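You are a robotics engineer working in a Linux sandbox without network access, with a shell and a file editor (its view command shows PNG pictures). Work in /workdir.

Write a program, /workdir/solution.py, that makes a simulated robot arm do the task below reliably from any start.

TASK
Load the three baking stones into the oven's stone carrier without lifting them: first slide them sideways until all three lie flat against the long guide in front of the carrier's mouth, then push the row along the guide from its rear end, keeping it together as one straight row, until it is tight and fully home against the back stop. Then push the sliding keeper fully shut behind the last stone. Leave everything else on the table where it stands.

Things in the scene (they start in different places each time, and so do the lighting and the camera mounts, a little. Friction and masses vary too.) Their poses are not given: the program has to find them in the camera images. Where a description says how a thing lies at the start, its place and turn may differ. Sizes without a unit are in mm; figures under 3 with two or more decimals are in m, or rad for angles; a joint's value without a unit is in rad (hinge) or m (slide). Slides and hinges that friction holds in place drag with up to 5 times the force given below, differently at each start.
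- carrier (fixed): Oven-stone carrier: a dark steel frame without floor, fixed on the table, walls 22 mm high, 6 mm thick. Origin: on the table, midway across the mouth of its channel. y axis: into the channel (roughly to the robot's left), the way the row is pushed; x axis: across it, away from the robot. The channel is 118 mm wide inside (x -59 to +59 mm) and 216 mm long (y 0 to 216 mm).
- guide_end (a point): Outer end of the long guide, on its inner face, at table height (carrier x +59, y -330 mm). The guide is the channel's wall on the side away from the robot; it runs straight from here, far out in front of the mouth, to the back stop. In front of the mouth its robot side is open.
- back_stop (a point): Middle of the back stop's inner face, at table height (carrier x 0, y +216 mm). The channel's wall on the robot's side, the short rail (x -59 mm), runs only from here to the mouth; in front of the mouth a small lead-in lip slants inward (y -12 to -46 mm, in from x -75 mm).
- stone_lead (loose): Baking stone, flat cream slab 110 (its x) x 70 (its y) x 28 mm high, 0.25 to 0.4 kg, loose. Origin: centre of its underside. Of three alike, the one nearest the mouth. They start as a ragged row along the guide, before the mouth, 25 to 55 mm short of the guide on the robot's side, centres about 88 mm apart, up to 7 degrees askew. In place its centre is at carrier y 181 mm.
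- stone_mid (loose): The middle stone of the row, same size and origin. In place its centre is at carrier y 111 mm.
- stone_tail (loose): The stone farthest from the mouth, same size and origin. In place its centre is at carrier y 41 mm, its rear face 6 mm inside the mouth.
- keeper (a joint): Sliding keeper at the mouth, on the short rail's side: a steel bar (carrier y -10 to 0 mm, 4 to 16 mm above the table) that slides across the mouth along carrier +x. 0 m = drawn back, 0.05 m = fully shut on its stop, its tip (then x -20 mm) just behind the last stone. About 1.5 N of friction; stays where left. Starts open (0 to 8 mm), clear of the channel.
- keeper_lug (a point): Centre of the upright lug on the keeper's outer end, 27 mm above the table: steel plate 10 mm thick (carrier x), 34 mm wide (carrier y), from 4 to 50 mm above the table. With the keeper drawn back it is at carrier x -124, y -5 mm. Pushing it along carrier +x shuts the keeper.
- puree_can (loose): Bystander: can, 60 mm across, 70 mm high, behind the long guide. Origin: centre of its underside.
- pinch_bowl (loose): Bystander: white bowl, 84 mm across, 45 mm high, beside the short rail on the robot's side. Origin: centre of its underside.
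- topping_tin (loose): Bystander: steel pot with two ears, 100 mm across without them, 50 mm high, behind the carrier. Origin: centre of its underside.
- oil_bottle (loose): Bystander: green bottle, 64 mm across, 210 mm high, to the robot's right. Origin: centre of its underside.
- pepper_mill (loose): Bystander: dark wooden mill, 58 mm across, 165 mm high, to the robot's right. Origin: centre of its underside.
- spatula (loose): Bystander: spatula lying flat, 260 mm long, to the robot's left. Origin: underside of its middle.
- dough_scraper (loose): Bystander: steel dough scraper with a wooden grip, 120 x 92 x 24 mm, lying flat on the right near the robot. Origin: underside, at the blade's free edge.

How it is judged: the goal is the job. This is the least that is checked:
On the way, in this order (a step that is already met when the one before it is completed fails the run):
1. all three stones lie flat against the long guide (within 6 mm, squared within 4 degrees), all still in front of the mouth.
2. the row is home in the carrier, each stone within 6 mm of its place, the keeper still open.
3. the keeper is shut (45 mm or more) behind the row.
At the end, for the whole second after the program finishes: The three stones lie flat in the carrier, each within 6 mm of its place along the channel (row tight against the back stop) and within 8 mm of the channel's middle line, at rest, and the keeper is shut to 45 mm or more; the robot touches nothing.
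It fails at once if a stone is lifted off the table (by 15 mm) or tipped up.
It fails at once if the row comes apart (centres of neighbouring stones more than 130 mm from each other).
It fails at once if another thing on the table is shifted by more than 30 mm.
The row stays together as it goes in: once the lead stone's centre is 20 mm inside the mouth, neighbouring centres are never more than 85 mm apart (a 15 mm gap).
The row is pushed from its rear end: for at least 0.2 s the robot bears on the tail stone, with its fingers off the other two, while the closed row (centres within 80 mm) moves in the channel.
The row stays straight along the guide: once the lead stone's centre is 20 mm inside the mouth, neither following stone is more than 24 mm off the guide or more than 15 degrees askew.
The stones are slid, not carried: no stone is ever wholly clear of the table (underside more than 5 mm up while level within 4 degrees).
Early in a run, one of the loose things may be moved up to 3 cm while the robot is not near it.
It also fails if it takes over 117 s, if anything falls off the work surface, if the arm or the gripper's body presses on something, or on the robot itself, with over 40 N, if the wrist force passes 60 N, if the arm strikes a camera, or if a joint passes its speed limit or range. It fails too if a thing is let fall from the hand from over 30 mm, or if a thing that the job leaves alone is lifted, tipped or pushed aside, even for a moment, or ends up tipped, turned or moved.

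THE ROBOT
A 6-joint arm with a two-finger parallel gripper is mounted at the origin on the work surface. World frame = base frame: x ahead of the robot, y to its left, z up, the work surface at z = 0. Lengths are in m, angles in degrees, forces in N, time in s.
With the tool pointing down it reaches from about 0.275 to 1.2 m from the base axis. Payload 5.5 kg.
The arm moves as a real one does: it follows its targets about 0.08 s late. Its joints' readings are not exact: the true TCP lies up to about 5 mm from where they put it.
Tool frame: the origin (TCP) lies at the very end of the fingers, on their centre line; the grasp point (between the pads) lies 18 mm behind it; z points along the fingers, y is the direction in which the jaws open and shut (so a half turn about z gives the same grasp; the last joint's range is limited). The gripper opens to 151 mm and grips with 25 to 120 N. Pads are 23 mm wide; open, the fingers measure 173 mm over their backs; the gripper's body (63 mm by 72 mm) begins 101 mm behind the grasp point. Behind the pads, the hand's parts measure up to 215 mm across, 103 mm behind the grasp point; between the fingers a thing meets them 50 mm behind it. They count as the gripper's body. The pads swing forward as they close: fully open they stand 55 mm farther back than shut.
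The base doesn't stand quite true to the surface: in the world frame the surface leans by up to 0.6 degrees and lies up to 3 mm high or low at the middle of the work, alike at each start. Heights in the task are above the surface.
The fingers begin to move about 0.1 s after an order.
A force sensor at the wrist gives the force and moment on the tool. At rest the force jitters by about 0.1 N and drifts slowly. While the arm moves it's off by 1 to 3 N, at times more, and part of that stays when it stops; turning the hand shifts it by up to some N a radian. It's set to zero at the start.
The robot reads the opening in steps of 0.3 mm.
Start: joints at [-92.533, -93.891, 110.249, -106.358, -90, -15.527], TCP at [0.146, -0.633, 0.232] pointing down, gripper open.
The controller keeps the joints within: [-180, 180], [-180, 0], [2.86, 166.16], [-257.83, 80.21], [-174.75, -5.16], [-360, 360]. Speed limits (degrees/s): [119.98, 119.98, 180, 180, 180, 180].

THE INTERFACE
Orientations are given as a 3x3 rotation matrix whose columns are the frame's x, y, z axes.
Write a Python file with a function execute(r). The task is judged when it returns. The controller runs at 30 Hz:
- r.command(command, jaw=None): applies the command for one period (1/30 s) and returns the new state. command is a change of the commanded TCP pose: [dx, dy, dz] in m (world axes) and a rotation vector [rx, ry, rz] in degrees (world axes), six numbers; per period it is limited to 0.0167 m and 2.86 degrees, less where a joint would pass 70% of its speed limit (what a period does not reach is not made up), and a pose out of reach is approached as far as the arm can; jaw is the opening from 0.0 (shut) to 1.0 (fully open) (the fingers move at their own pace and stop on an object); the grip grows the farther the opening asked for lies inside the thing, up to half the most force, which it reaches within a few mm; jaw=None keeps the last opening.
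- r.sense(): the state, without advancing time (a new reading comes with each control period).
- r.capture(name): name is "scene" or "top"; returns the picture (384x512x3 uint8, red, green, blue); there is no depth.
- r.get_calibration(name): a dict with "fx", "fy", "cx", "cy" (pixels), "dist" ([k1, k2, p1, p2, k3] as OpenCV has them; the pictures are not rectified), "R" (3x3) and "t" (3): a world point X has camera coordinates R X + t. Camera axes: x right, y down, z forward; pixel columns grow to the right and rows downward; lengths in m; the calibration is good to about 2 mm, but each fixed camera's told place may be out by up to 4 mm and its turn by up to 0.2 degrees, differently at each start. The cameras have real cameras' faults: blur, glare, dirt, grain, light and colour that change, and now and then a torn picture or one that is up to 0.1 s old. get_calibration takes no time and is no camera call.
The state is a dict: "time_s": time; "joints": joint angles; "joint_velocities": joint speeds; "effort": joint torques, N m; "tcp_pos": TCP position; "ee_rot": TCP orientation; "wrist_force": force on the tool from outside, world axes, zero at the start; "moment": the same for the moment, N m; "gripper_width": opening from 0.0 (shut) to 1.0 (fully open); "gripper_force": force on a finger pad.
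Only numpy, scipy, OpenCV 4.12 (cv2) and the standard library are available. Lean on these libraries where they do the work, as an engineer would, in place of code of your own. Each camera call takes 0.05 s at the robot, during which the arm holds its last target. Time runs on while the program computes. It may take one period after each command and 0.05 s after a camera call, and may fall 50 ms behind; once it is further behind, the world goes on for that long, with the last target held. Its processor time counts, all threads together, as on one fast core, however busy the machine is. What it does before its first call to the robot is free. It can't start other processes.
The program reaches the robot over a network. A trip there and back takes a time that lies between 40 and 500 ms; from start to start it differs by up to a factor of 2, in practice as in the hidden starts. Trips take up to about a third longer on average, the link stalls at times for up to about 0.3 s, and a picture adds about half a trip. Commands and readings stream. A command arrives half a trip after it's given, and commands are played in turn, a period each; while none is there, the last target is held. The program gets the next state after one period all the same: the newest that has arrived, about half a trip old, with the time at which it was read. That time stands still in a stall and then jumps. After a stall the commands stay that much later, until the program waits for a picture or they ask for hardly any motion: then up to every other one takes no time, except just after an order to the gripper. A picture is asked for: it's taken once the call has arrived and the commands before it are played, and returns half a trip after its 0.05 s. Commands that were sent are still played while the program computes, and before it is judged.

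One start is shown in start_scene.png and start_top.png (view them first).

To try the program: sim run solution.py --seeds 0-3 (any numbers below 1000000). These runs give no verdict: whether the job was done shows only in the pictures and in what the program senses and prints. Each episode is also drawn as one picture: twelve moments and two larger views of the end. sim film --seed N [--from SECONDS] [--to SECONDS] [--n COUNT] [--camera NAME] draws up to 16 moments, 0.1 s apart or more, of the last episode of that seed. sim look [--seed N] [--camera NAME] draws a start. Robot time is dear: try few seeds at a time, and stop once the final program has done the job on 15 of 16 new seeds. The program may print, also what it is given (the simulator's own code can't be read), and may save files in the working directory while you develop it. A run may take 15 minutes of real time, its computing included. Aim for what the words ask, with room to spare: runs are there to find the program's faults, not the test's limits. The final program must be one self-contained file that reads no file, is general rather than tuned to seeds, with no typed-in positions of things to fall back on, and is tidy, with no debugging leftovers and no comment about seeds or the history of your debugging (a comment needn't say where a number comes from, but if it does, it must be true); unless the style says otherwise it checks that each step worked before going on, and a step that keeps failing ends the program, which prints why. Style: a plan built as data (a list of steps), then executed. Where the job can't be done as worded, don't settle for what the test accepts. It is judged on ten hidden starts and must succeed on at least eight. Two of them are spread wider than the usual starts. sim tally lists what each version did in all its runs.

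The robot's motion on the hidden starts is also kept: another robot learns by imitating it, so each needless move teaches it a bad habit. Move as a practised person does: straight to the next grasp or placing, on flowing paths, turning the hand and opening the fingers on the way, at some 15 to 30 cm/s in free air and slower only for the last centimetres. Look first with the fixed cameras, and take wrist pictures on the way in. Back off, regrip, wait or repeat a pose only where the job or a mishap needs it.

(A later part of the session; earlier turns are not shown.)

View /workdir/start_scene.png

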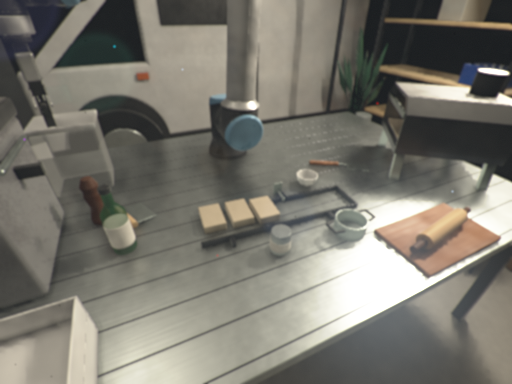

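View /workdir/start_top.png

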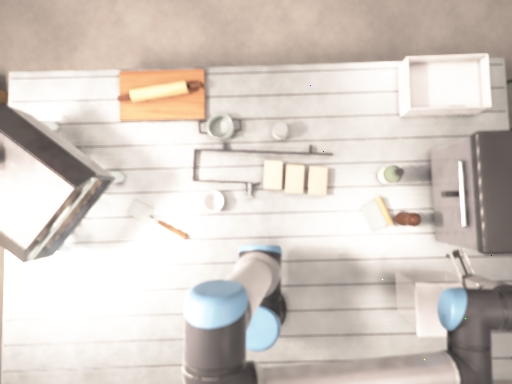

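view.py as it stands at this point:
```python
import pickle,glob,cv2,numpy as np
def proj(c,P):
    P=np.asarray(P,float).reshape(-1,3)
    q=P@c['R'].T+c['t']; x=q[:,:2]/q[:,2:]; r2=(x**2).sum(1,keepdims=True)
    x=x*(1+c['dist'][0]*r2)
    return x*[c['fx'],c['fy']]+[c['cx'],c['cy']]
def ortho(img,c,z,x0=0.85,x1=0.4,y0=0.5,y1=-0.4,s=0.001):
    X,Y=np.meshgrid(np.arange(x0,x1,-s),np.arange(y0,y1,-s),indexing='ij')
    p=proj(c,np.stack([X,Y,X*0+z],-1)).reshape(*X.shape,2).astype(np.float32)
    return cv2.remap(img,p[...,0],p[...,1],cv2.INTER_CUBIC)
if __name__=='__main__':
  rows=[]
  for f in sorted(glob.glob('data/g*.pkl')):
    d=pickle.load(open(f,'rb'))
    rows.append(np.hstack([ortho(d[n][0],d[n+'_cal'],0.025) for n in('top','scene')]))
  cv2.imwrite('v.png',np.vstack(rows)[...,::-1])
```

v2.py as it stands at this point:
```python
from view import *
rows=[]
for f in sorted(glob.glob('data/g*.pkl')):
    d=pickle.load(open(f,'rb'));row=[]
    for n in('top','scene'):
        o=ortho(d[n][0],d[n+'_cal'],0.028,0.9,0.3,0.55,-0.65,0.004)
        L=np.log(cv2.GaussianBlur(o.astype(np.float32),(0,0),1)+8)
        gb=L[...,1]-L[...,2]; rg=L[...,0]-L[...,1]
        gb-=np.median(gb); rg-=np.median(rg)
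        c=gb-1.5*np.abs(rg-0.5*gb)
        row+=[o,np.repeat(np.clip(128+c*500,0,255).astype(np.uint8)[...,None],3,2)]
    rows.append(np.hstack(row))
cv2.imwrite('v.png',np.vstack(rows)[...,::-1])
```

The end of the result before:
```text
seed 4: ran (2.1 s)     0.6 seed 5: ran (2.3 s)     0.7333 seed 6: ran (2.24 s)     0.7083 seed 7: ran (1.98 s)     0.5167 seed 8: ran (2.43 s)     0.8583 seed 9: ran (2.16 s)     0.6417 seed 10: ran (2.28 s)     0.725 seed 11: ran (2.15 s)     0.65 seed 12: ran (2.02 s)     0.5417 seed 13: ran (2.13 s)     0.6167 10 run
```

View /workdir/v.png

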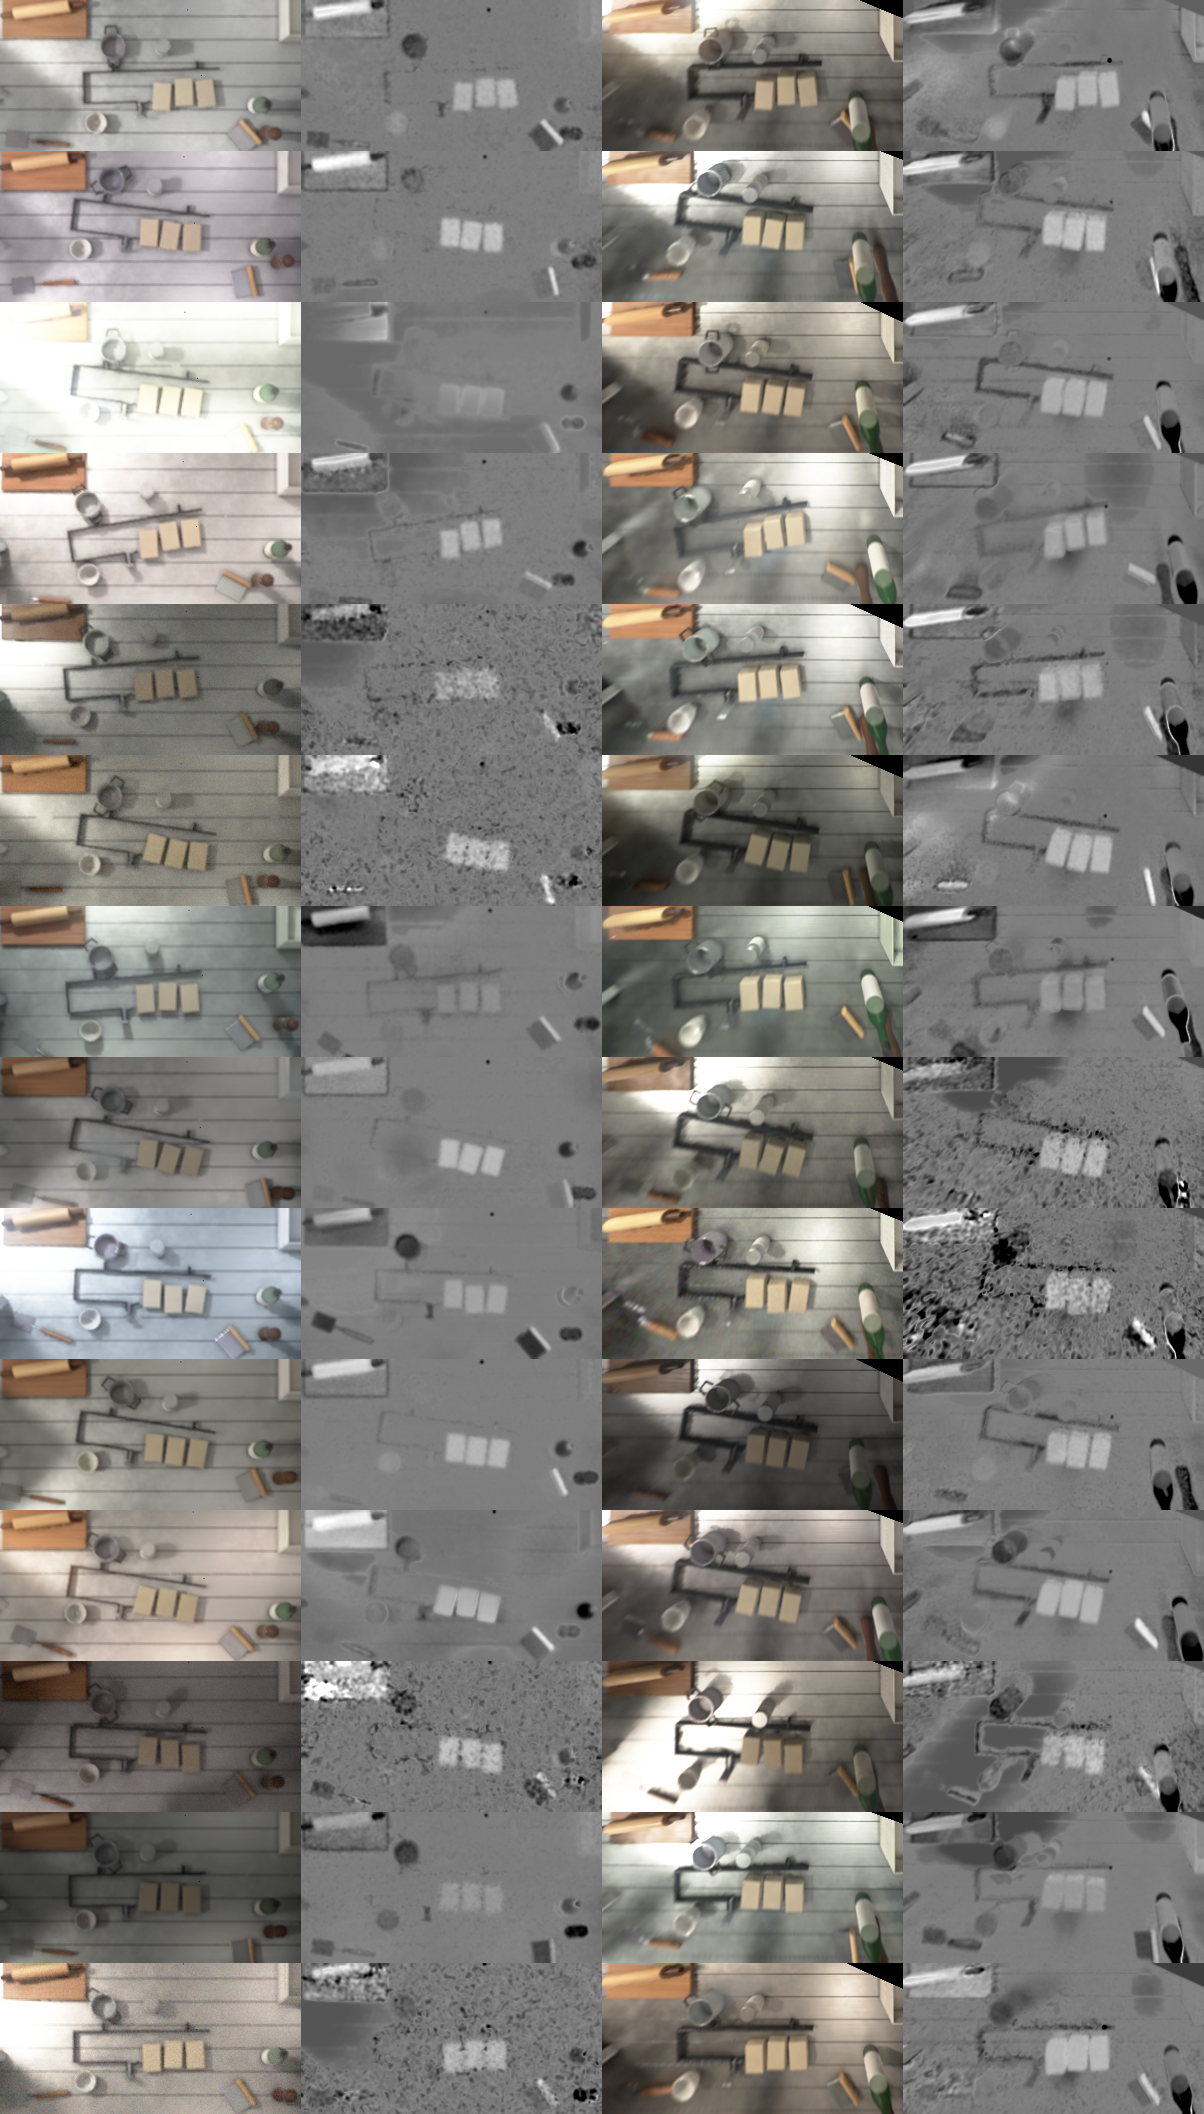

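```bash
cd /workdir; cat > head.py <<'E'
"""Slide three baking stones against the guide, push the row home and shut the keeper.

Planar poses are (x, y, yaw). Lengths are in m, angles in rad, forces in N.
"""
import cv2
import numpy as np
from scipy.spatial.transform import Rotation

cv2.setNumThreads(1)

# Carrier and stones, in the carrier's frame.
GUIDE_X = 0.059
GUIDE_END_Y = -0.330
BACK_STOP_Y = 0.216
WALL_THICKNESS = 0.006
WALL_HEIGHT = 0.022
STONE_HALF = np.array([0.055, 0.035])
STONE_HEIGHT = 0.028
STONE_PITCH = 0.088
STONE_NAMES = ("lead", "mid", "tail")
HOME_Y = np.array([0.181, 0.111, 0.041])
LUG_FACE_X = -0.129
LUG_Y = -0.005
KEEPER_TRAVEL = 0.050

E
cat > vis.py <<'E'

class StepFailed(Exception):
    """A step did not achieve what it is for."""


# ---------------------------------------------------------------- planar geometry

def place(poses, points):
    """Points (..., 2 or 3) of a body's frame in the world, for one pose or an array of poses."""
    poses, points = np.asarray(poses), np.asarray(points)
    x, y, yaw = np.moveaxis(poses.reshape(poses.shape[:-1] + (1,) * (points.ndim - 1) + (3,)), -1, 0)
    c, s = np.cos(yaw), np.sin(yaw)
    px, py = points[..., 0], points[..., 1]
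    columns = [x + c * px - s * py, y + s * px + c * py]
    if points.shape[-1] == 3:
        columns.append(points[..., 2])
    return np.stack(np.broadcast_arrays(*columns), -1)


def compose(frame, poses):
    """Poses given in a frame, in the world."""
    poses = np.asarray(poses, float)
    return np.concatenate([place(frame, poses[..., :2]), poses[..., 2:] + frame[2]], -1)


def inverse(frame):
    """The world's pose in a frame."""
    return np.append(place([0.0, 0.0, -frame[2]], -frame[:2]), -frame[2])


def search(score, start, reach, step, rounds=3):
    """The pose near start that scores best: a grid over +-reach, then ever finer grids."""
    best, reach, step = np.asarray(start, float), np.asarray(reach, float), np.asarray(step, float)
    for _ in range(rounds + 1):
        axes = [np.arange(-n, n + 1) * s for n, s in zip(np.round(reach / step), step)]
        poses = compose(best, np.stack(np.meshgrid(*axes), -1).reshape(-1, 3))
        scores = score(poses.astype(np.float32))
        best = poses[np.argmax(scores)]
        reach, step = step * 0.8, step * 0.4
    return best, float(scores.max())


# ---------------------------------------------------------------- vision

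EDGE_STRADDLE = 0.003
CREAM_GAIN = 2.5


class View:
    """One undistorted picture as (log brightness, creaminess), read at world points."""

    def __init__(self, picture, calibration, shift=(0.0, 0.0)):
        c = calibration
        K = np.array([[c["fx"], 0, c["cx"]], [0, c["fy"], c["cy"]], [0, 0, 1]])
        R = np.asarray(c["R"])
        t = np.asarray(c["t"]) + R @ np.append(shift, 0.0)
        self.projection = (K @ np.column_stack([R, t])).astype(np.float32)
        self.eye = -R.T @ t
        rgb = cv2.undistort(picture.astype(np.float32), K, np.asarray(c["dist"]))
        red, green, blue = cv2.split(np.log(cv2.GaussianBlur(rgb, (0, 0), 0.6) + 20.0))
        self.warmth = cv2.merge([red - green, green - blue])
        self.features = cv2.merge([(red + green) / 2, CREAM_GAIN * ((red + green) / 2 - blue)])

    def read(self, points, image=None):
        """Both channels of the features (or of another image) at world points (n, ..., 3)."""
        p = points.reshape(len(points), -1, 3).astype(np.float32) @ self.projection[:, :3].T
        p += self.projection[:, 3]
        values = cv2.remap(self.features if image is None else image, p[..., 0] / p[..., 2],
                           p[..., 1] / p[..., 2], cv2.INTER_LINEAR, borderMode=cv2.BORDER_REPLICATE)
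        return values.reshape(points.shape[:-1] + (2,))

    def faces(self, pose, point, normal):
        """Whether the upright face through a body's point is turned towards the camera."""
        return np.dot(place(inverse(pose), self.eye[:2]) - point, normal) > 0

    def contrast(self, poses, edges):
        """Mean inside-minus-outside features along each edge, (pose, edge, channel)."""
        values = self.read(place(poses, edges))
        return (values[:, :, 0] - values[:, :, 1]).mean(2)


def edge(centre, normal, half_length, z, count=6):
    """Sample points (inside and outside, count, 3) astride a level edge with that outward normal."""
    normal = np.asarray(normal, float)
    along = np.linspace(-half_length, half_length, count)[:, None] * [-normal[1], normal[0]]
    xy = centre + along + np.array([-EDGE_STRADDLE, EDGE_STRADDLE])[:, None, None] * normal
    return np.dstack([xy, np.full((2, count), z)]).astype(np.float32)


def soften(contrast):
    """Limits what a single strong edge can add to a score."""
    return np.arcsinh(contrast / 0.15)


def find_row(views):
    """Rough pose of the row: the row-sized patch in reach that is cream in both pictures."""
    cell = 0.008
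    x, y = np.meshgrid(np.arange(0.25, 1.0, cell), np.arange(-0.7, 0.7, cell), indexing="ij")
    grid = np.dstack([x, y, np.full_like(x, STONE_HEIGHT)])
    maps = []
    for view in views:
        warmth = cv2.GaussianBlur(view.read(grid, view.warmth), (0, 0), 1.0)
        red_green, green_blue = cv2.split(warmth - np.median(warmth, axis=(0, 1)))
        maps.append(np.clip(green_blue - 1.5 * np.abs(red_green - 0.5 * green_blue), 0.0, 0.12))
    cream = np.sqrt(maps[0] * maps[1]).astype(np.float32)
    size = np.round(2 * (STONE_HALF + [0, STONE_PITCH]) / cell).astype(int)[::-1] | 1
    response = cv2.blur(cream, tuple(size)) - cv2.blur(cream, tuple(size + 12))
    best = np.unravel_index(np.argmax(response), response.shape)
    return np.array([x[best], y[best], 0.0])


def carrier_score(views, near):
    """Scores carrier poses by how dark the walls' outlines are against the table."""
    mid_x, mid_y = GUIDE_X + WALL_THICKNESS / 2, BACK_STOP_Y + WALL_THICKNESS / 2
    walls = [((mid_x, y), (1, 0), 0.04) for y in np.linspace(GUIDE_END_Y + 0.045, BACK_STOP_Y - 0.045, 6)]
    walls += [((-mid_x, y), (1, 0), 0.04) for y in (0.06, 0.16)]
    walls += [((x, mid_y), (0, 1), 0.02) for x in (-0.028, 0.028)]
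    outlines = []
    for view in views:
        edges = []
        for centre, across, half_length in walls:
            for normal in np.array([across, np.negative(across)]):
                face = centre + normal * WALL_THICKNESS / 2
                z = 0.0 if view.faces(near, face, normal) else WALL_HEIGHT
                edges.append(edge(face, normal, half_length, z))
        edges.append(edge((mid_x, GUIDE_END_Y), (0, -1), 0.001, WALL_HEIGHT / 2))
        outlines.append(np.array(edges))

    def score(poses):
        return np.mean([soften(-view.contrast(poses, edges)[..., 0]).mean(1)
                        for view, edges in zip(views, outlines)], 0)
    return score


def stone_score(views, near):
    """Scores stone poses: an evenly coloured top face with sharp edges, creamier than its surround."""
    top = np.array([(x, y, STONE_HEIGHT) for x in np.linspace(-0.047, 0.047, 5)
                    for y in np.linspace(-0.028, 0.028, 5)], np.float32)
    models = []
    for view in views:
        edges, on_outline = [], []
        for normal in np.array([(1, 0), (-1, 0), (0, 1), (0, -1)]):
            face, tangent = normal * STONE_HALF, normal[::-1] * STONE_HALF
            shows_side = view.faces(near, face + 0.2 * normal, normal)
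            for half in (-0.45, 0.45):
                centre, half_length = face + half * tangent, 0.4 * np.linalg.norm(tangent)
                edges.append(edge(centre, normal, half_length, STONE_HEIGHT, 4))
                on_outline.append(not shows_side)
                if shows_side and normal[0]:
                    edges.append(edge(centre, normal, half_length, 0.0, 4))
                    on_outline.append(True)
        models.append((np.array(edges), np.array(on_outline)))

    def score(poses):
        total = 0.0
        for view, (edges, on_outline) in zip(views, models):
            contrast = view.contrast(poses, edges)
            total += soften(np.linalg.norm(contrast, axis=2)).mean(1)
            total += soften(contrast[:, on_outline, 1]).mean(1)
            total -= 2 * soften(view.read(place(poses, top))[..., 0].std(1))
        return total / len(views)
    return score


def find_stone(views, near, reach, turn):
    return search(stone_score(views, near), near, (*reach, turn), (0.004, 0.004, 0.06))


def survey(pictures, calibrations):
    """Carrier pose, stone poses and the shifts that make the two cameras agree, and the fit scores."""
    views = [View(p, c) for p, c in zip(pictures, calibrations)]
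    row = find_row(views)
    near = compose(row, (0.04 + STONE_HALF[0] - GUIDE_X, 0.18, 0.0))
    walls = carrier_score(views, near)
    row_to_carrier = np.array([0.036, 0.18], np.float32)

    def about_row(poses):
        return walls(np.column_stack([place(poses, row_to_carrier), poses[:, 2]]))
    row, _ = search(about_row, row, (0.036, 0.0, 0.5), (0.004, 0.004, 0.02), rounds=0)
    carrier, _ = search(walls, compose(row, (*row_to_carrier, 0.0)), (0.004, 0.07, 0.015), (0.004, 0.004, 0.015), 1)

    stones = [find_stone(views, compose(row, (0.0, y, 0.0)), (0.044, 0.036), 0.18)[0]
              for y in (STONE_PITCH, 0.0, -STONE_PITCH)]
    apart = np.array([[find_stone([view], stone, (0.008, 0.008), 0.06)[0] for stone in stones] for view in views])
    shifts = np.median(apart - apart.mean(0), axis=1)[:, :2]
    views = [View(p, c, s) for p, c, s in zip(pictures, calibrations, shifts)]
    carrier, carrier_fit = search(carrier_score(views, carrier), carrier, (0.006, 0.006, 0.016), (0.002, 0.002, 0.008))
    stones, stone_fits = zip(*[find_stone(views, stone, (0.004, 0.004), 0.06) for stone in apart.mean(0)])
    return carrier, np.array(stones), shifts, carrier_fit, stone_fits, apart
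E
cat > tv.py <<'E'
exec(open('head.py').read()+open('vis.py').read())
from view import *
import time,sys
np.set_printoptions(precision=1,suppress=True,linewidth=200)
rows=[]
def draw(o,P,col,x0=0.8,y0=0.4):
    p=np.stack([(y0-P[:,1])*1000,(x0-P[:,0])*1000],1)*0.625
    cv2.polylines(o,[(p*16).astype(np.int32)],True,col,1,cv2.LINE_AA,4)
for f in sorted(glob.glob('data/g*.pkl')):
    d=pickle.load(open(f,'rb'));N=('top','scene')
    t=time.process_time()
    car,st,sh,cf,sf,ap=survey([d[n][0] for n in N],[d[n+'_cal'] for n in N])
    t=time.process_time()-t
    u=[1e3,1e3,57.3]
    print(f,'%.2fs'%t,car*u,'fit %.2f'%cf,np.round(sf,1),'sh',sh[0]*1e3,(compose(inverse(car),st)*u).ravel())
    vs=[View(d[n][0],d[n+'_cal'],s) for n,s in zip(N,sh)]
    print('      cam diff stones',((ap[0]-ap[1]-np.append(2*sh[0],0))*u).ravel(),'carrier',[ (search(carrier_score([v],car),car,(.008,.008,.02),(.002,.002,.005))[0]-car)*u for v in vs])
    row=[]
    for n,s in zip(N,sh):
        o=ortho(d[n][0],d[n+'_cal'],0.028,0.8,0.42,0.4,-0.4,0.0016)
        for S in st: draw(o,place(S,STONE_HALF*[[1,1],[1,-1],[-1,-1],[-1,1]])+s,(255,0,0))
        draw(o,place(car,np.array([[.062,-.33],[.062,.219],[-.062,.219],[-.062,0],[-.062,.219],[.062,.219]]))+s,(0,255,0))
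        row.append(o)
    rows.append(np.hstack(row))
if len(rows)%2: rows.append(rows[0]*0)
cv2.imwrite('v.png',np.vstack([np.hstack(rows[i:i+2]) for i in range(0,len(rows),2)])[...,::-1])
E
python3 tv.py
```

View /workdir/v.png

```text
data/g0_93435.pkl 0.33s [560.   -1.9   1.8] fit 0.99 [1.6 1.6 1.7] sh [-2.1  0.4] [ -45.6  -91.3   -5.2  -30.6 -180.6   -0.4  -38.  -267.     5.9]
      cam diff stones [ 0.8  0.   0.8 -0.   0.6 -0.3  0.  -0.9  0.6] carrier [array([ 0.3, -0.1,  0. ]), array([-1. ,  0.7,  0.3])]
data/g10_40020.pkl 0.54s [627.   42.7  -7.1] fit 0.98 [1.8 1.8 1.8] sh [-3.   0.9] [ -36.5  -92.6    4.3  -38.6 -178.1   -2.1  -35.2 -265.6    5.2]
      cam diff stones [ 0.1 -0.1  0.6 -0.2  0.3  0.3  0.  -0.  -1.2] carrier [array([-0.7, -0.6, -0.1]), array([ 2.3, -0.4,  0.1])]
data/g11_67882.pkl 0.53s [565.1  43.   -7.3] fit 0.73 [1.  1.1 1.3] sh [-1.8  0.8] [ -38.8  -88.4    1.4  -34.  -178.    -1.7  -30.7 -264.8   -1.2]
      cam diff stones [-2.2 -1.8  1.8  0.  -0.   1.6  0.   0.5 -0.2] carrier [array([ 0.2,  0.5, -0.1]), array([-0.3, -5.2, -0. ])]
data/g12_75032.pkl 0.52s [564.9  50.8   9.9] fit 0.77 [1.4 1.5 1.5] sh [-1.4  4.4] [ -41.8  -92.1   -6.6  -23.4 -178.9   -0.5  -26.4 -266.2   -4.6]
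      cam diff stones [-0.   0.7  0.3 -0.9 -0.  -0.2  0.3 -0.7  0.1] carrier [array([-0.3, -0.1, -0.1]), array([ 1.9, -0.3,  0.1])]
data/g13_61667.pkl 0.52s [597.3  70.3   5.5] fit 0.93 [1.7 1.6 1.7] sh [2.7 3.1] [ -35.7  -92.2   -1.6  -31.6 -177.2    0.6  -39.7 -265.7    2.7]
      cam diff stones [-1.   0.  -0.4  0.5 -0.4 -1.3  0.   0.2  0. ] carrier [array([-0.9,  0. , -0.1]), array([ 2.6, -0.2,  0. ])]
data/g1_58230.pkl 0.55s [571.4  19.   -8.3] fit 0.98 [1.8 1.8 1.8] sh [2.9 0.1] [ -33.1  -90.6   -6.9  -40.9 -179.1   -5.8  -37.7 -266.6    1.5]
      cam diff stones [ 0.  -0.1  0.4  0.2 -0.  -1.2 -0.4  0.4 -2. ] carrier [array([-0.4, -0.1, -0.1]), array([0.7, 1. , 0.2])]
data/g2_100989.pkl 0.55s [912.9 481.7   1.5] fit 0.17 [-0.2 -0.8 -1. ] sh [-4.   5.5] [   0.3   23.1  -29.5  -14.6  -49.5   -5.6  -14.5 -142.9  -14.7]
      cam diff stones [  0.   11.8  -4.1 -14.7   0.    5.9  14.1  -3.    3.4] carrier [array([-1.9, -2.1, -0.6]), array([ 6.2, -2.4, -1.2])]
data/g3_89743.pkl 0.49s [560.9  47.3 -10.3] fit 0.93 [1.5 1.5 1.7] sh [0.1 0.5] [ -29.8  -91.     2.4  -35.9 -180.7   -6.3  -26.9 -271.8   -4. ]
      cam diff stones [ 0.  -1.1  1.1  0.7  0.  -0.2 -0.8  0.3 -0.2] carrier [array([-0.2, -0.9,  0.1]), array([-0.6,  0.9, -0.2])]
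data/g4_89391.pkl 0.53s [585.4  33.3  -2.3] fit 0.92 [1.9 1.6 1.6] sh [-0.1  1.7] [ -21.5  -90.9    0.1  -40.6 -178.2    1.7  -35.7 -267.5   -6.2]
      cam diff stones [-0.3 -0.5  0.2  0.  -0.   0.3  0.7  1.6  1.4] carrier [array([ 0.2, -0.3, -0.1]), array([-0.3,  0.3,  0.2])]
data/g5_78979.pkl 0.53s [598.1  23.5  -9. ] fit 1.10 [1.6 1.7 1.8] sh [ 2.8 -1.7] [ -40.7  -92.2    3.1  -41.4 -178.4    0.5  -34.3 -267.    -1.4]
      cam diff stones [-0.  -0.7  0.7 -0.   0.   0.   0.3  0.4  0.3] carrier [array([-0.7, -1.1,  0. ]), array([ 3.2,  1.4, -0.4])]
data/g6_79318.pkl 0.52s [586.8  58.3  -8.7] fit 0.92 [1.5 1.6 1.7] sh [-0.4  1.3] [ -33.3  -90.7   -5.5  -26.2 -178.6   -0.8  -37.9 -264.7   -2.2]
      cam diff stones [ 0.8 -0.7 -0.2  0.   0.3 -0.4 -0.4 -0.  -0.5] carrier [array([-0.2, -0.5, -0.1]), array([2.1, 2.2, 0.2])]
data/g7_102679.pkl 0.53s [571.3  50.9  -2.6] fit 0.94 [1.2 1.4 1.5] sh [1.2 1. ] [ -25.9  -91.    -4.6  -34.4 -180.4    4.4  -50.3 -265.7    3. ]
      cam diff stones [-3.   0.   2.2  0.3 -0.2 -0.9  0.   0.5  0.3] carrier [array([-0.5, -0.1,  0.1]), array([ 3.9,  2.3, -0.8])]
data/g8_89631.pkl 0.56s [595.8  55.6   1.2] fit 1.09 [1.6 1.6 1.6] sh [-3.8  0.7] [ -31.8  -95.3   -6.4  -34.3 -182.4   -4.4  -47.2 -269.6   -0.3]
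      cam diff stones [-0.3 -0.3  2.5  0.   1.  -0.4  0.6  0.  -0.1] carrier [array([ 0. , -0.3, -0. ]), array([ 0. , -0.5,  0.3])]
data/g9_79822.pkl 0.52s [565.   35.8   0.7] fit 0.94 [1.5 1.4 1.6] sh [2.5 1.8] [ -45.9  -90.2    1.   -34.3 -178.1   -2.1  -36.  -265.1    1.7]
      cam diff stones [ 1.2 -0.8  0.7 -0.5  0.7 -1.1  0.   0.  -1. ] carrier [array([-0.1, -0.3, -0.1]), array([0.5, 2.8, 0.2])]
```

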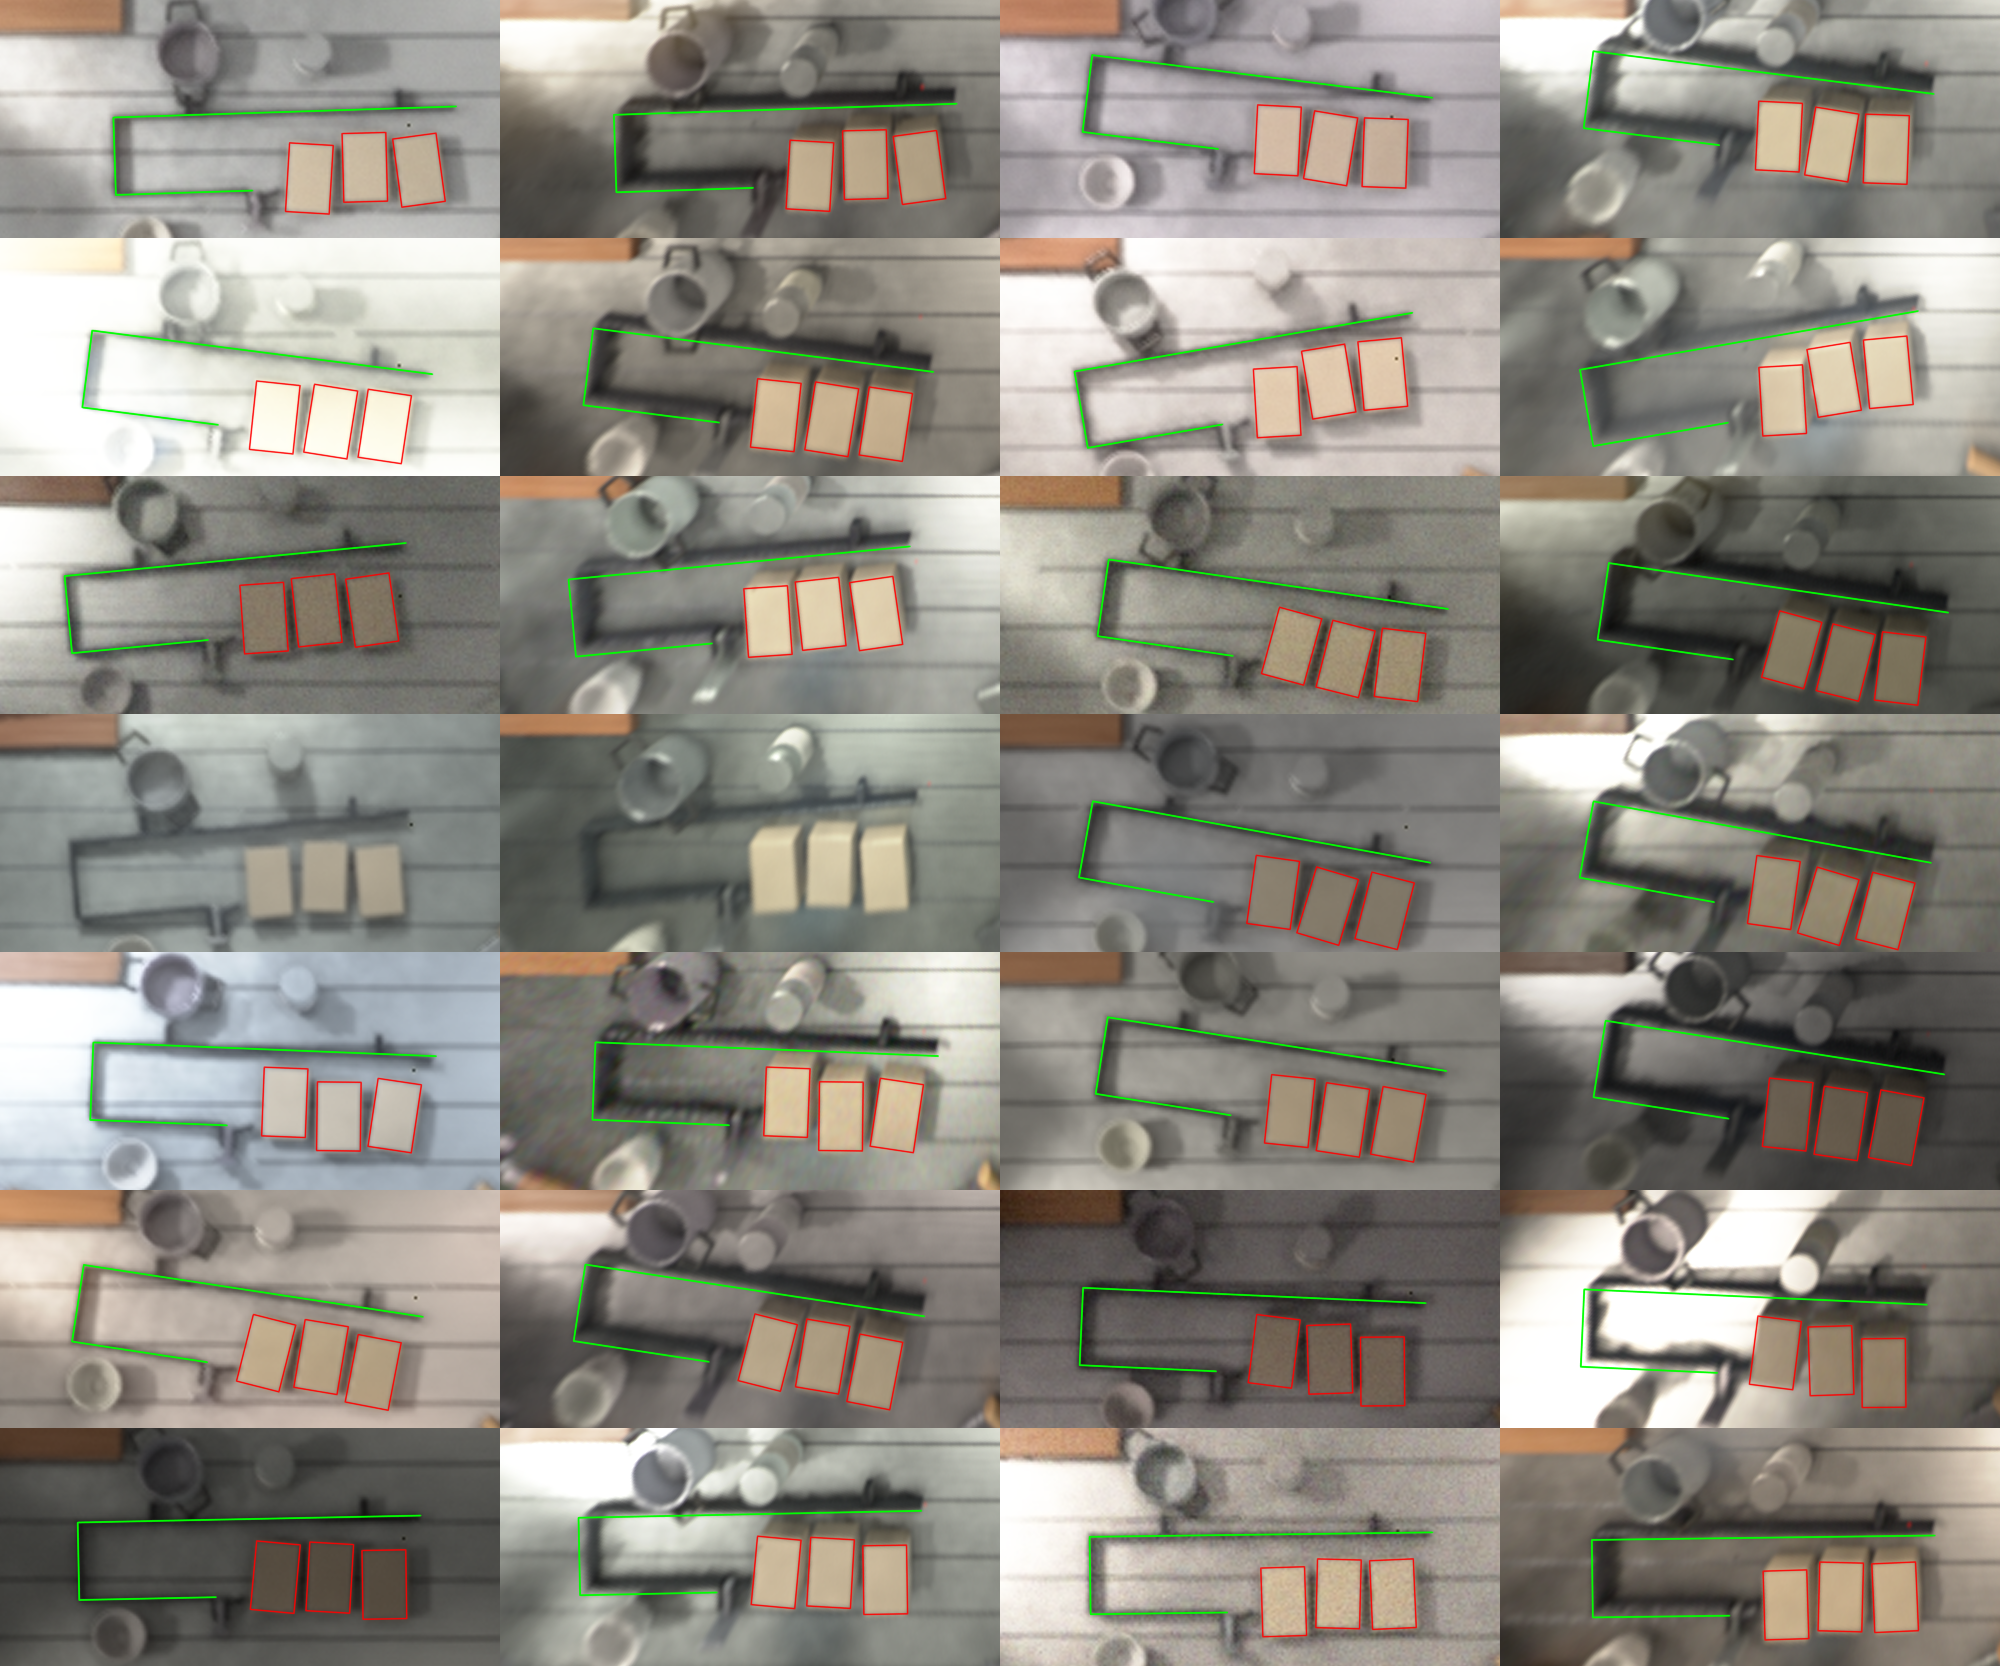

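```bash
cd /workdir; python3 - <<'E'
s=open('vis.py').read()
s=s.replace('''def find_row(views):
    """Rough pose of the row: the row-sized patch in reach that is cream in both pictures."""''','''def row_candidates(views, count=3):
    """Rough poses of the row: the row-sized patches in reach that are creamiest in both pictures."""''')
s=s.replace("green_blue - 1.5 * np.abs(red_green - 0.5 * green_blue), 0.0, 0.12)","green_blue - np.abs(red_green - 0.6 * green_blue), 0.0, 0.08)")
s=s.replace('''    best = np.unravel_index(np.argmax(response), response.shape)
    return np.array([x[best], y[best], 0.0])
''','''    for _ in range(count):
        best = np.unravel_index(np.argmax(response), response.shape)
        response[np.hypot(x - x[best], y - y[best]) < 0.15] = -np.inf
        yield np.array([x[best], y[best], 0.0])
''')
a=s.index("    row = find_row"); b=s.index("    stones = [find_stone(views, compose(row")
s=s[:a]+'''    carrier, _ = max((find_carrier(views, row) for row in row_candidates(views)), key=lambda found: found[1])
'''+s[b:]
s=s.replace('''    stones = [find_stone(views, compose(row, (0.0, y, 0.0)), (0.044, 0.036), 0.18)[0]
              for y in (STONE_PITCH, 0.0, -STONE_PITCH)]''','''    row = compose(carrier, ROW_IN_CARRIER)
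    stones = [find_stone(views, compose(row, (0.0, y, 0.0)), (0.044, 0.036), 0.18)[0]
              for y in (STONE_PITCH, 0.0, -STONE_PITCH)]''')
s=s.replace('''def stone_score''','''def find_carrier(views, row):
    """The carrier beside a row: first the line of its guide, then its place along that line."""
    offset = inverse(ROW_IN_CARRIER)
    walls = carrier_score(views, compose(row, offset))

    def beside(rows):
        return walls(np.column_stack([place(rows, offset[:2]), rows[:, 2]]))
    row, _ = search(beside, row, (0.036, 0.0, 0.5), (0.004, 0.004, 0.02), rounds=0)
    return search(walls, compose(row, offset), (0.004, 0.07, 0.015), (0.004, 0.004, 0.015), rounds=1)


def stone_score''')
s=s.replace("CREAM_GAIN = 2.5\n","CREAM_GAIN = 2.5\nROW_IN_CARRIER = np.array([-0.036, -0.18, 0.0])  # centre of the search for the stones\n")
open('vis.py','w').write(s)
E
python3 tv.py | grep -v diff
cat > exp.py <<'E'
import pickle
from scipy.ndimage import gaussian_filter1d
def execute(r):
    N=('top','scene'); cal=[r.get_calibration(n) for n in N]
    car,st,sh,cf,sf,ap=survey([r.capture(n) for n in N],cal)
    loc=compose(inverse(car),st); print(car,loc)
    s=r.sense(); R=s['ee_rot']
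    cur=np.append(s['tcp_pos'],np.arctan2(R[1,0],R[0,0])); log=[]
    def go(p,jaw=None):
        nonlocal cur,s
        d=p-cur; s=r.command([*d[:3],0,0,np.degrees(d[3])],jaw); cur=p.copy()
        log.append([s['time_s'],*cur[:3],*s['tcp_pos'],*s['wrist_force'],s['gripper_width'],s['gripper_force']])
    def W(x,y,z,a=0): return np.array([*place(car,(x,y)),z,car[2]+a])
    def line(p,v,jaw=None):
        n=int(max(np.linalg.norm((p-cur)[:3])/v,abs(p[3]-cur[3])/1.0)*30*1.5)+1; a=cur.copy()
        for i in range(1,n+1): go(a+(p-a)*(1-np.cos(np.pi*i/n))/2,jaw)
    def creep(d,v,F,maxd):
        for i in range(12): go(cur)
        f0=s['wrist_force'].copy(); print('creep',len(log))
        for i in range(int(maxd/v*30)):
            go(cur+np.append(d,0)*v/30)
            if -(s['wrist_force']-f0)@d>F: break
        for i in range(15): go(cur)
        print(' end',len(log),place(inverse(car),s['tcp_pos']),place(inverse(car),cur[:3]),s['wrist_force']-f0)
    ex=np.array([np.cos(car[2]),np.sin(car[2]),0]); ey=np.array([-ex[1],ex[0],0])
    x,y,_=loc[2]
    line(W(x-.09,y,.23),.3,0.2); line(W(x-.09,y,.012),.25)
    creep(np.array([0,0,-1.]),.005,4,.02); line(W(x-.09,y,.012),.1)
    pics=[r.capture(n) for n in N]
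    line(W(-.075,y,.012),.04); creep(ex,.005,12,.025); line(W(-.08,y,.012),.1)
    pics+=[r.capture(n) for n in N]
    pickle.dump((np.array(log),car,pics,cal),open('/workdir/exp.pkl','wb'))
E
cat head.py vis.py exp.py > e1.py; sim run e1.py --seeds 0
python3 - <<'E'
import pickle,numpy as np,cv2
np.set_printoptions(precision=2,suppress=True,linewidth=200,threshold=100000)
L,car,pics,cal=pickle.load(open('/workdir/exp.pkl','rb'))
L[:,1:7]*=1e3
for i in list(range(0,len(L),4)): print(i,L[i])
cv2.imwrite('/workdir/v.png',cv2.resize(np.vstack([np.hstack(pics[:2]),np.hstack(pics[2:])]),None,fx=1.8,fy=1.8,interpolation=cv2.INTER_CUBIC)[...,::-1])
E
```

View /workdir/v.png

```text
data/g0_93435.pkl 0.34s [560.1  -1.9   1.8] fit 1.00 [1.6 1.6 1.7] sh [-2.   0.4] [ -45.6  -91.3   -4.8  -30.8 -180.6   -0.3  -37.9 -267.     5. ]
data/g10_40020.pkl 0.60s [627.2  42.8  -7.1] fit 0.99 [1.8 1.8 1.8] sh [-3.1  1.2] [ -36.8  -92.6    4.3  -38.9 -178.    -2.2  -35.5 -265.8    4.9]
data/g11_67882.pkl 0.70s [565.7  43.2  -7.3] fit 0.73 [1.  1.1 1.3] sh [-2.3  0.9] [ -39.8  -88.9    1.5  -34.6 -178.1   -1.6  -31.5 -265.2   -0.9]
data/g12_75032.pkl 0.74s [564.9  50.7   9.9] fit 0.78 [1.4 1.5 1.5] sh [-1.4  4.2] [ -41.7  -92.2   -6.6  -23.4 -179.    -0.4  -26.3 -266.3   -4.1]
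data/g13_61667.pkl 0.75s [597.3  70.5   5.5] fit 0.93 [1.7 1.6 1.7] sh [2.8 3.1] [ -35.8  -92.5   -2.   -31.6 -177.6    0.3  -39.6 -265.8    2.3]
data/g1_58230.pkl 0.68s [571.3  19.4  -8.3] fit 0.98 [1.8 1.8 1.8] sh [2.9 0.1] [ -32.8  -90.8   -6.8  -41.2 -179.3   -5.5  -38.  -267.     0.8]
data/g2_100989.pkl 0.73s [556.1  62.5   5.3] fit 0.65 [1.5 1.6 1.5] sh [-3.4  3.6] [ -28.2  -93.2   -1.2  -27.9 -182.4   -6.4  -42.8 -269.6   -0.1]
data/g3_89743.pkl 0.67s [560.9  47.3 -10.3] fit 0.93 [1.5 1.5 1.7] sh [0.1 0.5] [ -29.6  -91.3    1.7  -35.8 -180.8   -6.2  -26.8 -271.5   -3.4]
data/g4_89391.pkl 0.60s [585.4  33.3  -2.3] fit 0.92 [1.9 1.6 1.6] sh [-0.1  1.7] [ -21.5  -90.9    0.1  -40.6 -178.2    1.7  -35.7 -267.5   -6.2]
data/g5_78979.pkl 0.60s [597.9  23.5  -8.9] fit 1.09 [1.6 1.7 1.8] sh [ 2.9 -1.9] [ -40.9  -92.1    2.9  -41.2 -178.1    0.4  -35.1 -267.2   -1.5]
data/g6_79318.pkl 0.59s [586.8  58.1  -8.7] fit 0.92 [1.5 1.6 1.7] sh [-0.3  1.3] [ -33.1  -90.5   -5.2  -26.3 -178.4   -1.1  -38.  -264.5   -2. ]
data/g7_102679.pkl 0.59s [571.5  50.9  -2.6] fit 0.94 [1.2 1.4 1.5] sh [1.2 0.8] [ -26.3  -91.1   -3.9  -34.6 -180.3    4.7  -50.3 -266.1    3.2]
data/g8_89631.pkl 0.62s [595.8  55.    1.2] fit 1.09 [1.6 1.6 1.6] sh [-3.8  0.8] [ -32.   -94.6   -6.   -34.3 -181.8   -4.1  -47.3 -269.    -0.3]
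data/g9_79822.pkl 0.59s [564.9  36.1   0.7] fit 0.94 [1.5 1.4 1.6] sh [2.6 1.7] [ -45.9  -90.6    0.8  -34.1 -178.6   -2.4  -36.  -265.6    1.7]
seed 0: stopped at 1.50 s: the force at the wrist passed 60 N (1.5 s, 0.2 s of it while the program computed)
  peaks (forces smoothed over 0.04 s; joint_speed as a share of its limit): {'wrist_N': 61.47, 'joint_speed': 0.09}
  printed:
    [ 0.5608506   0.04733301 -0.18      ] [[-0.02960745 -0.09129481  0.02976   ]
     [-0.03582933 -0.18079711 -0.10752   ]
     [-0.02684199 -0.27146256 -0.05904   ]]
seed 0 drawn, picture: /workdir/pics/film_15_0.png
1 run
Traceback (most recent call last):
  File "<stdin>", line 3, in <module>
FileNotFoundError: [Errno 2] No such file or directory: '/workdir/exp.pkl'
```

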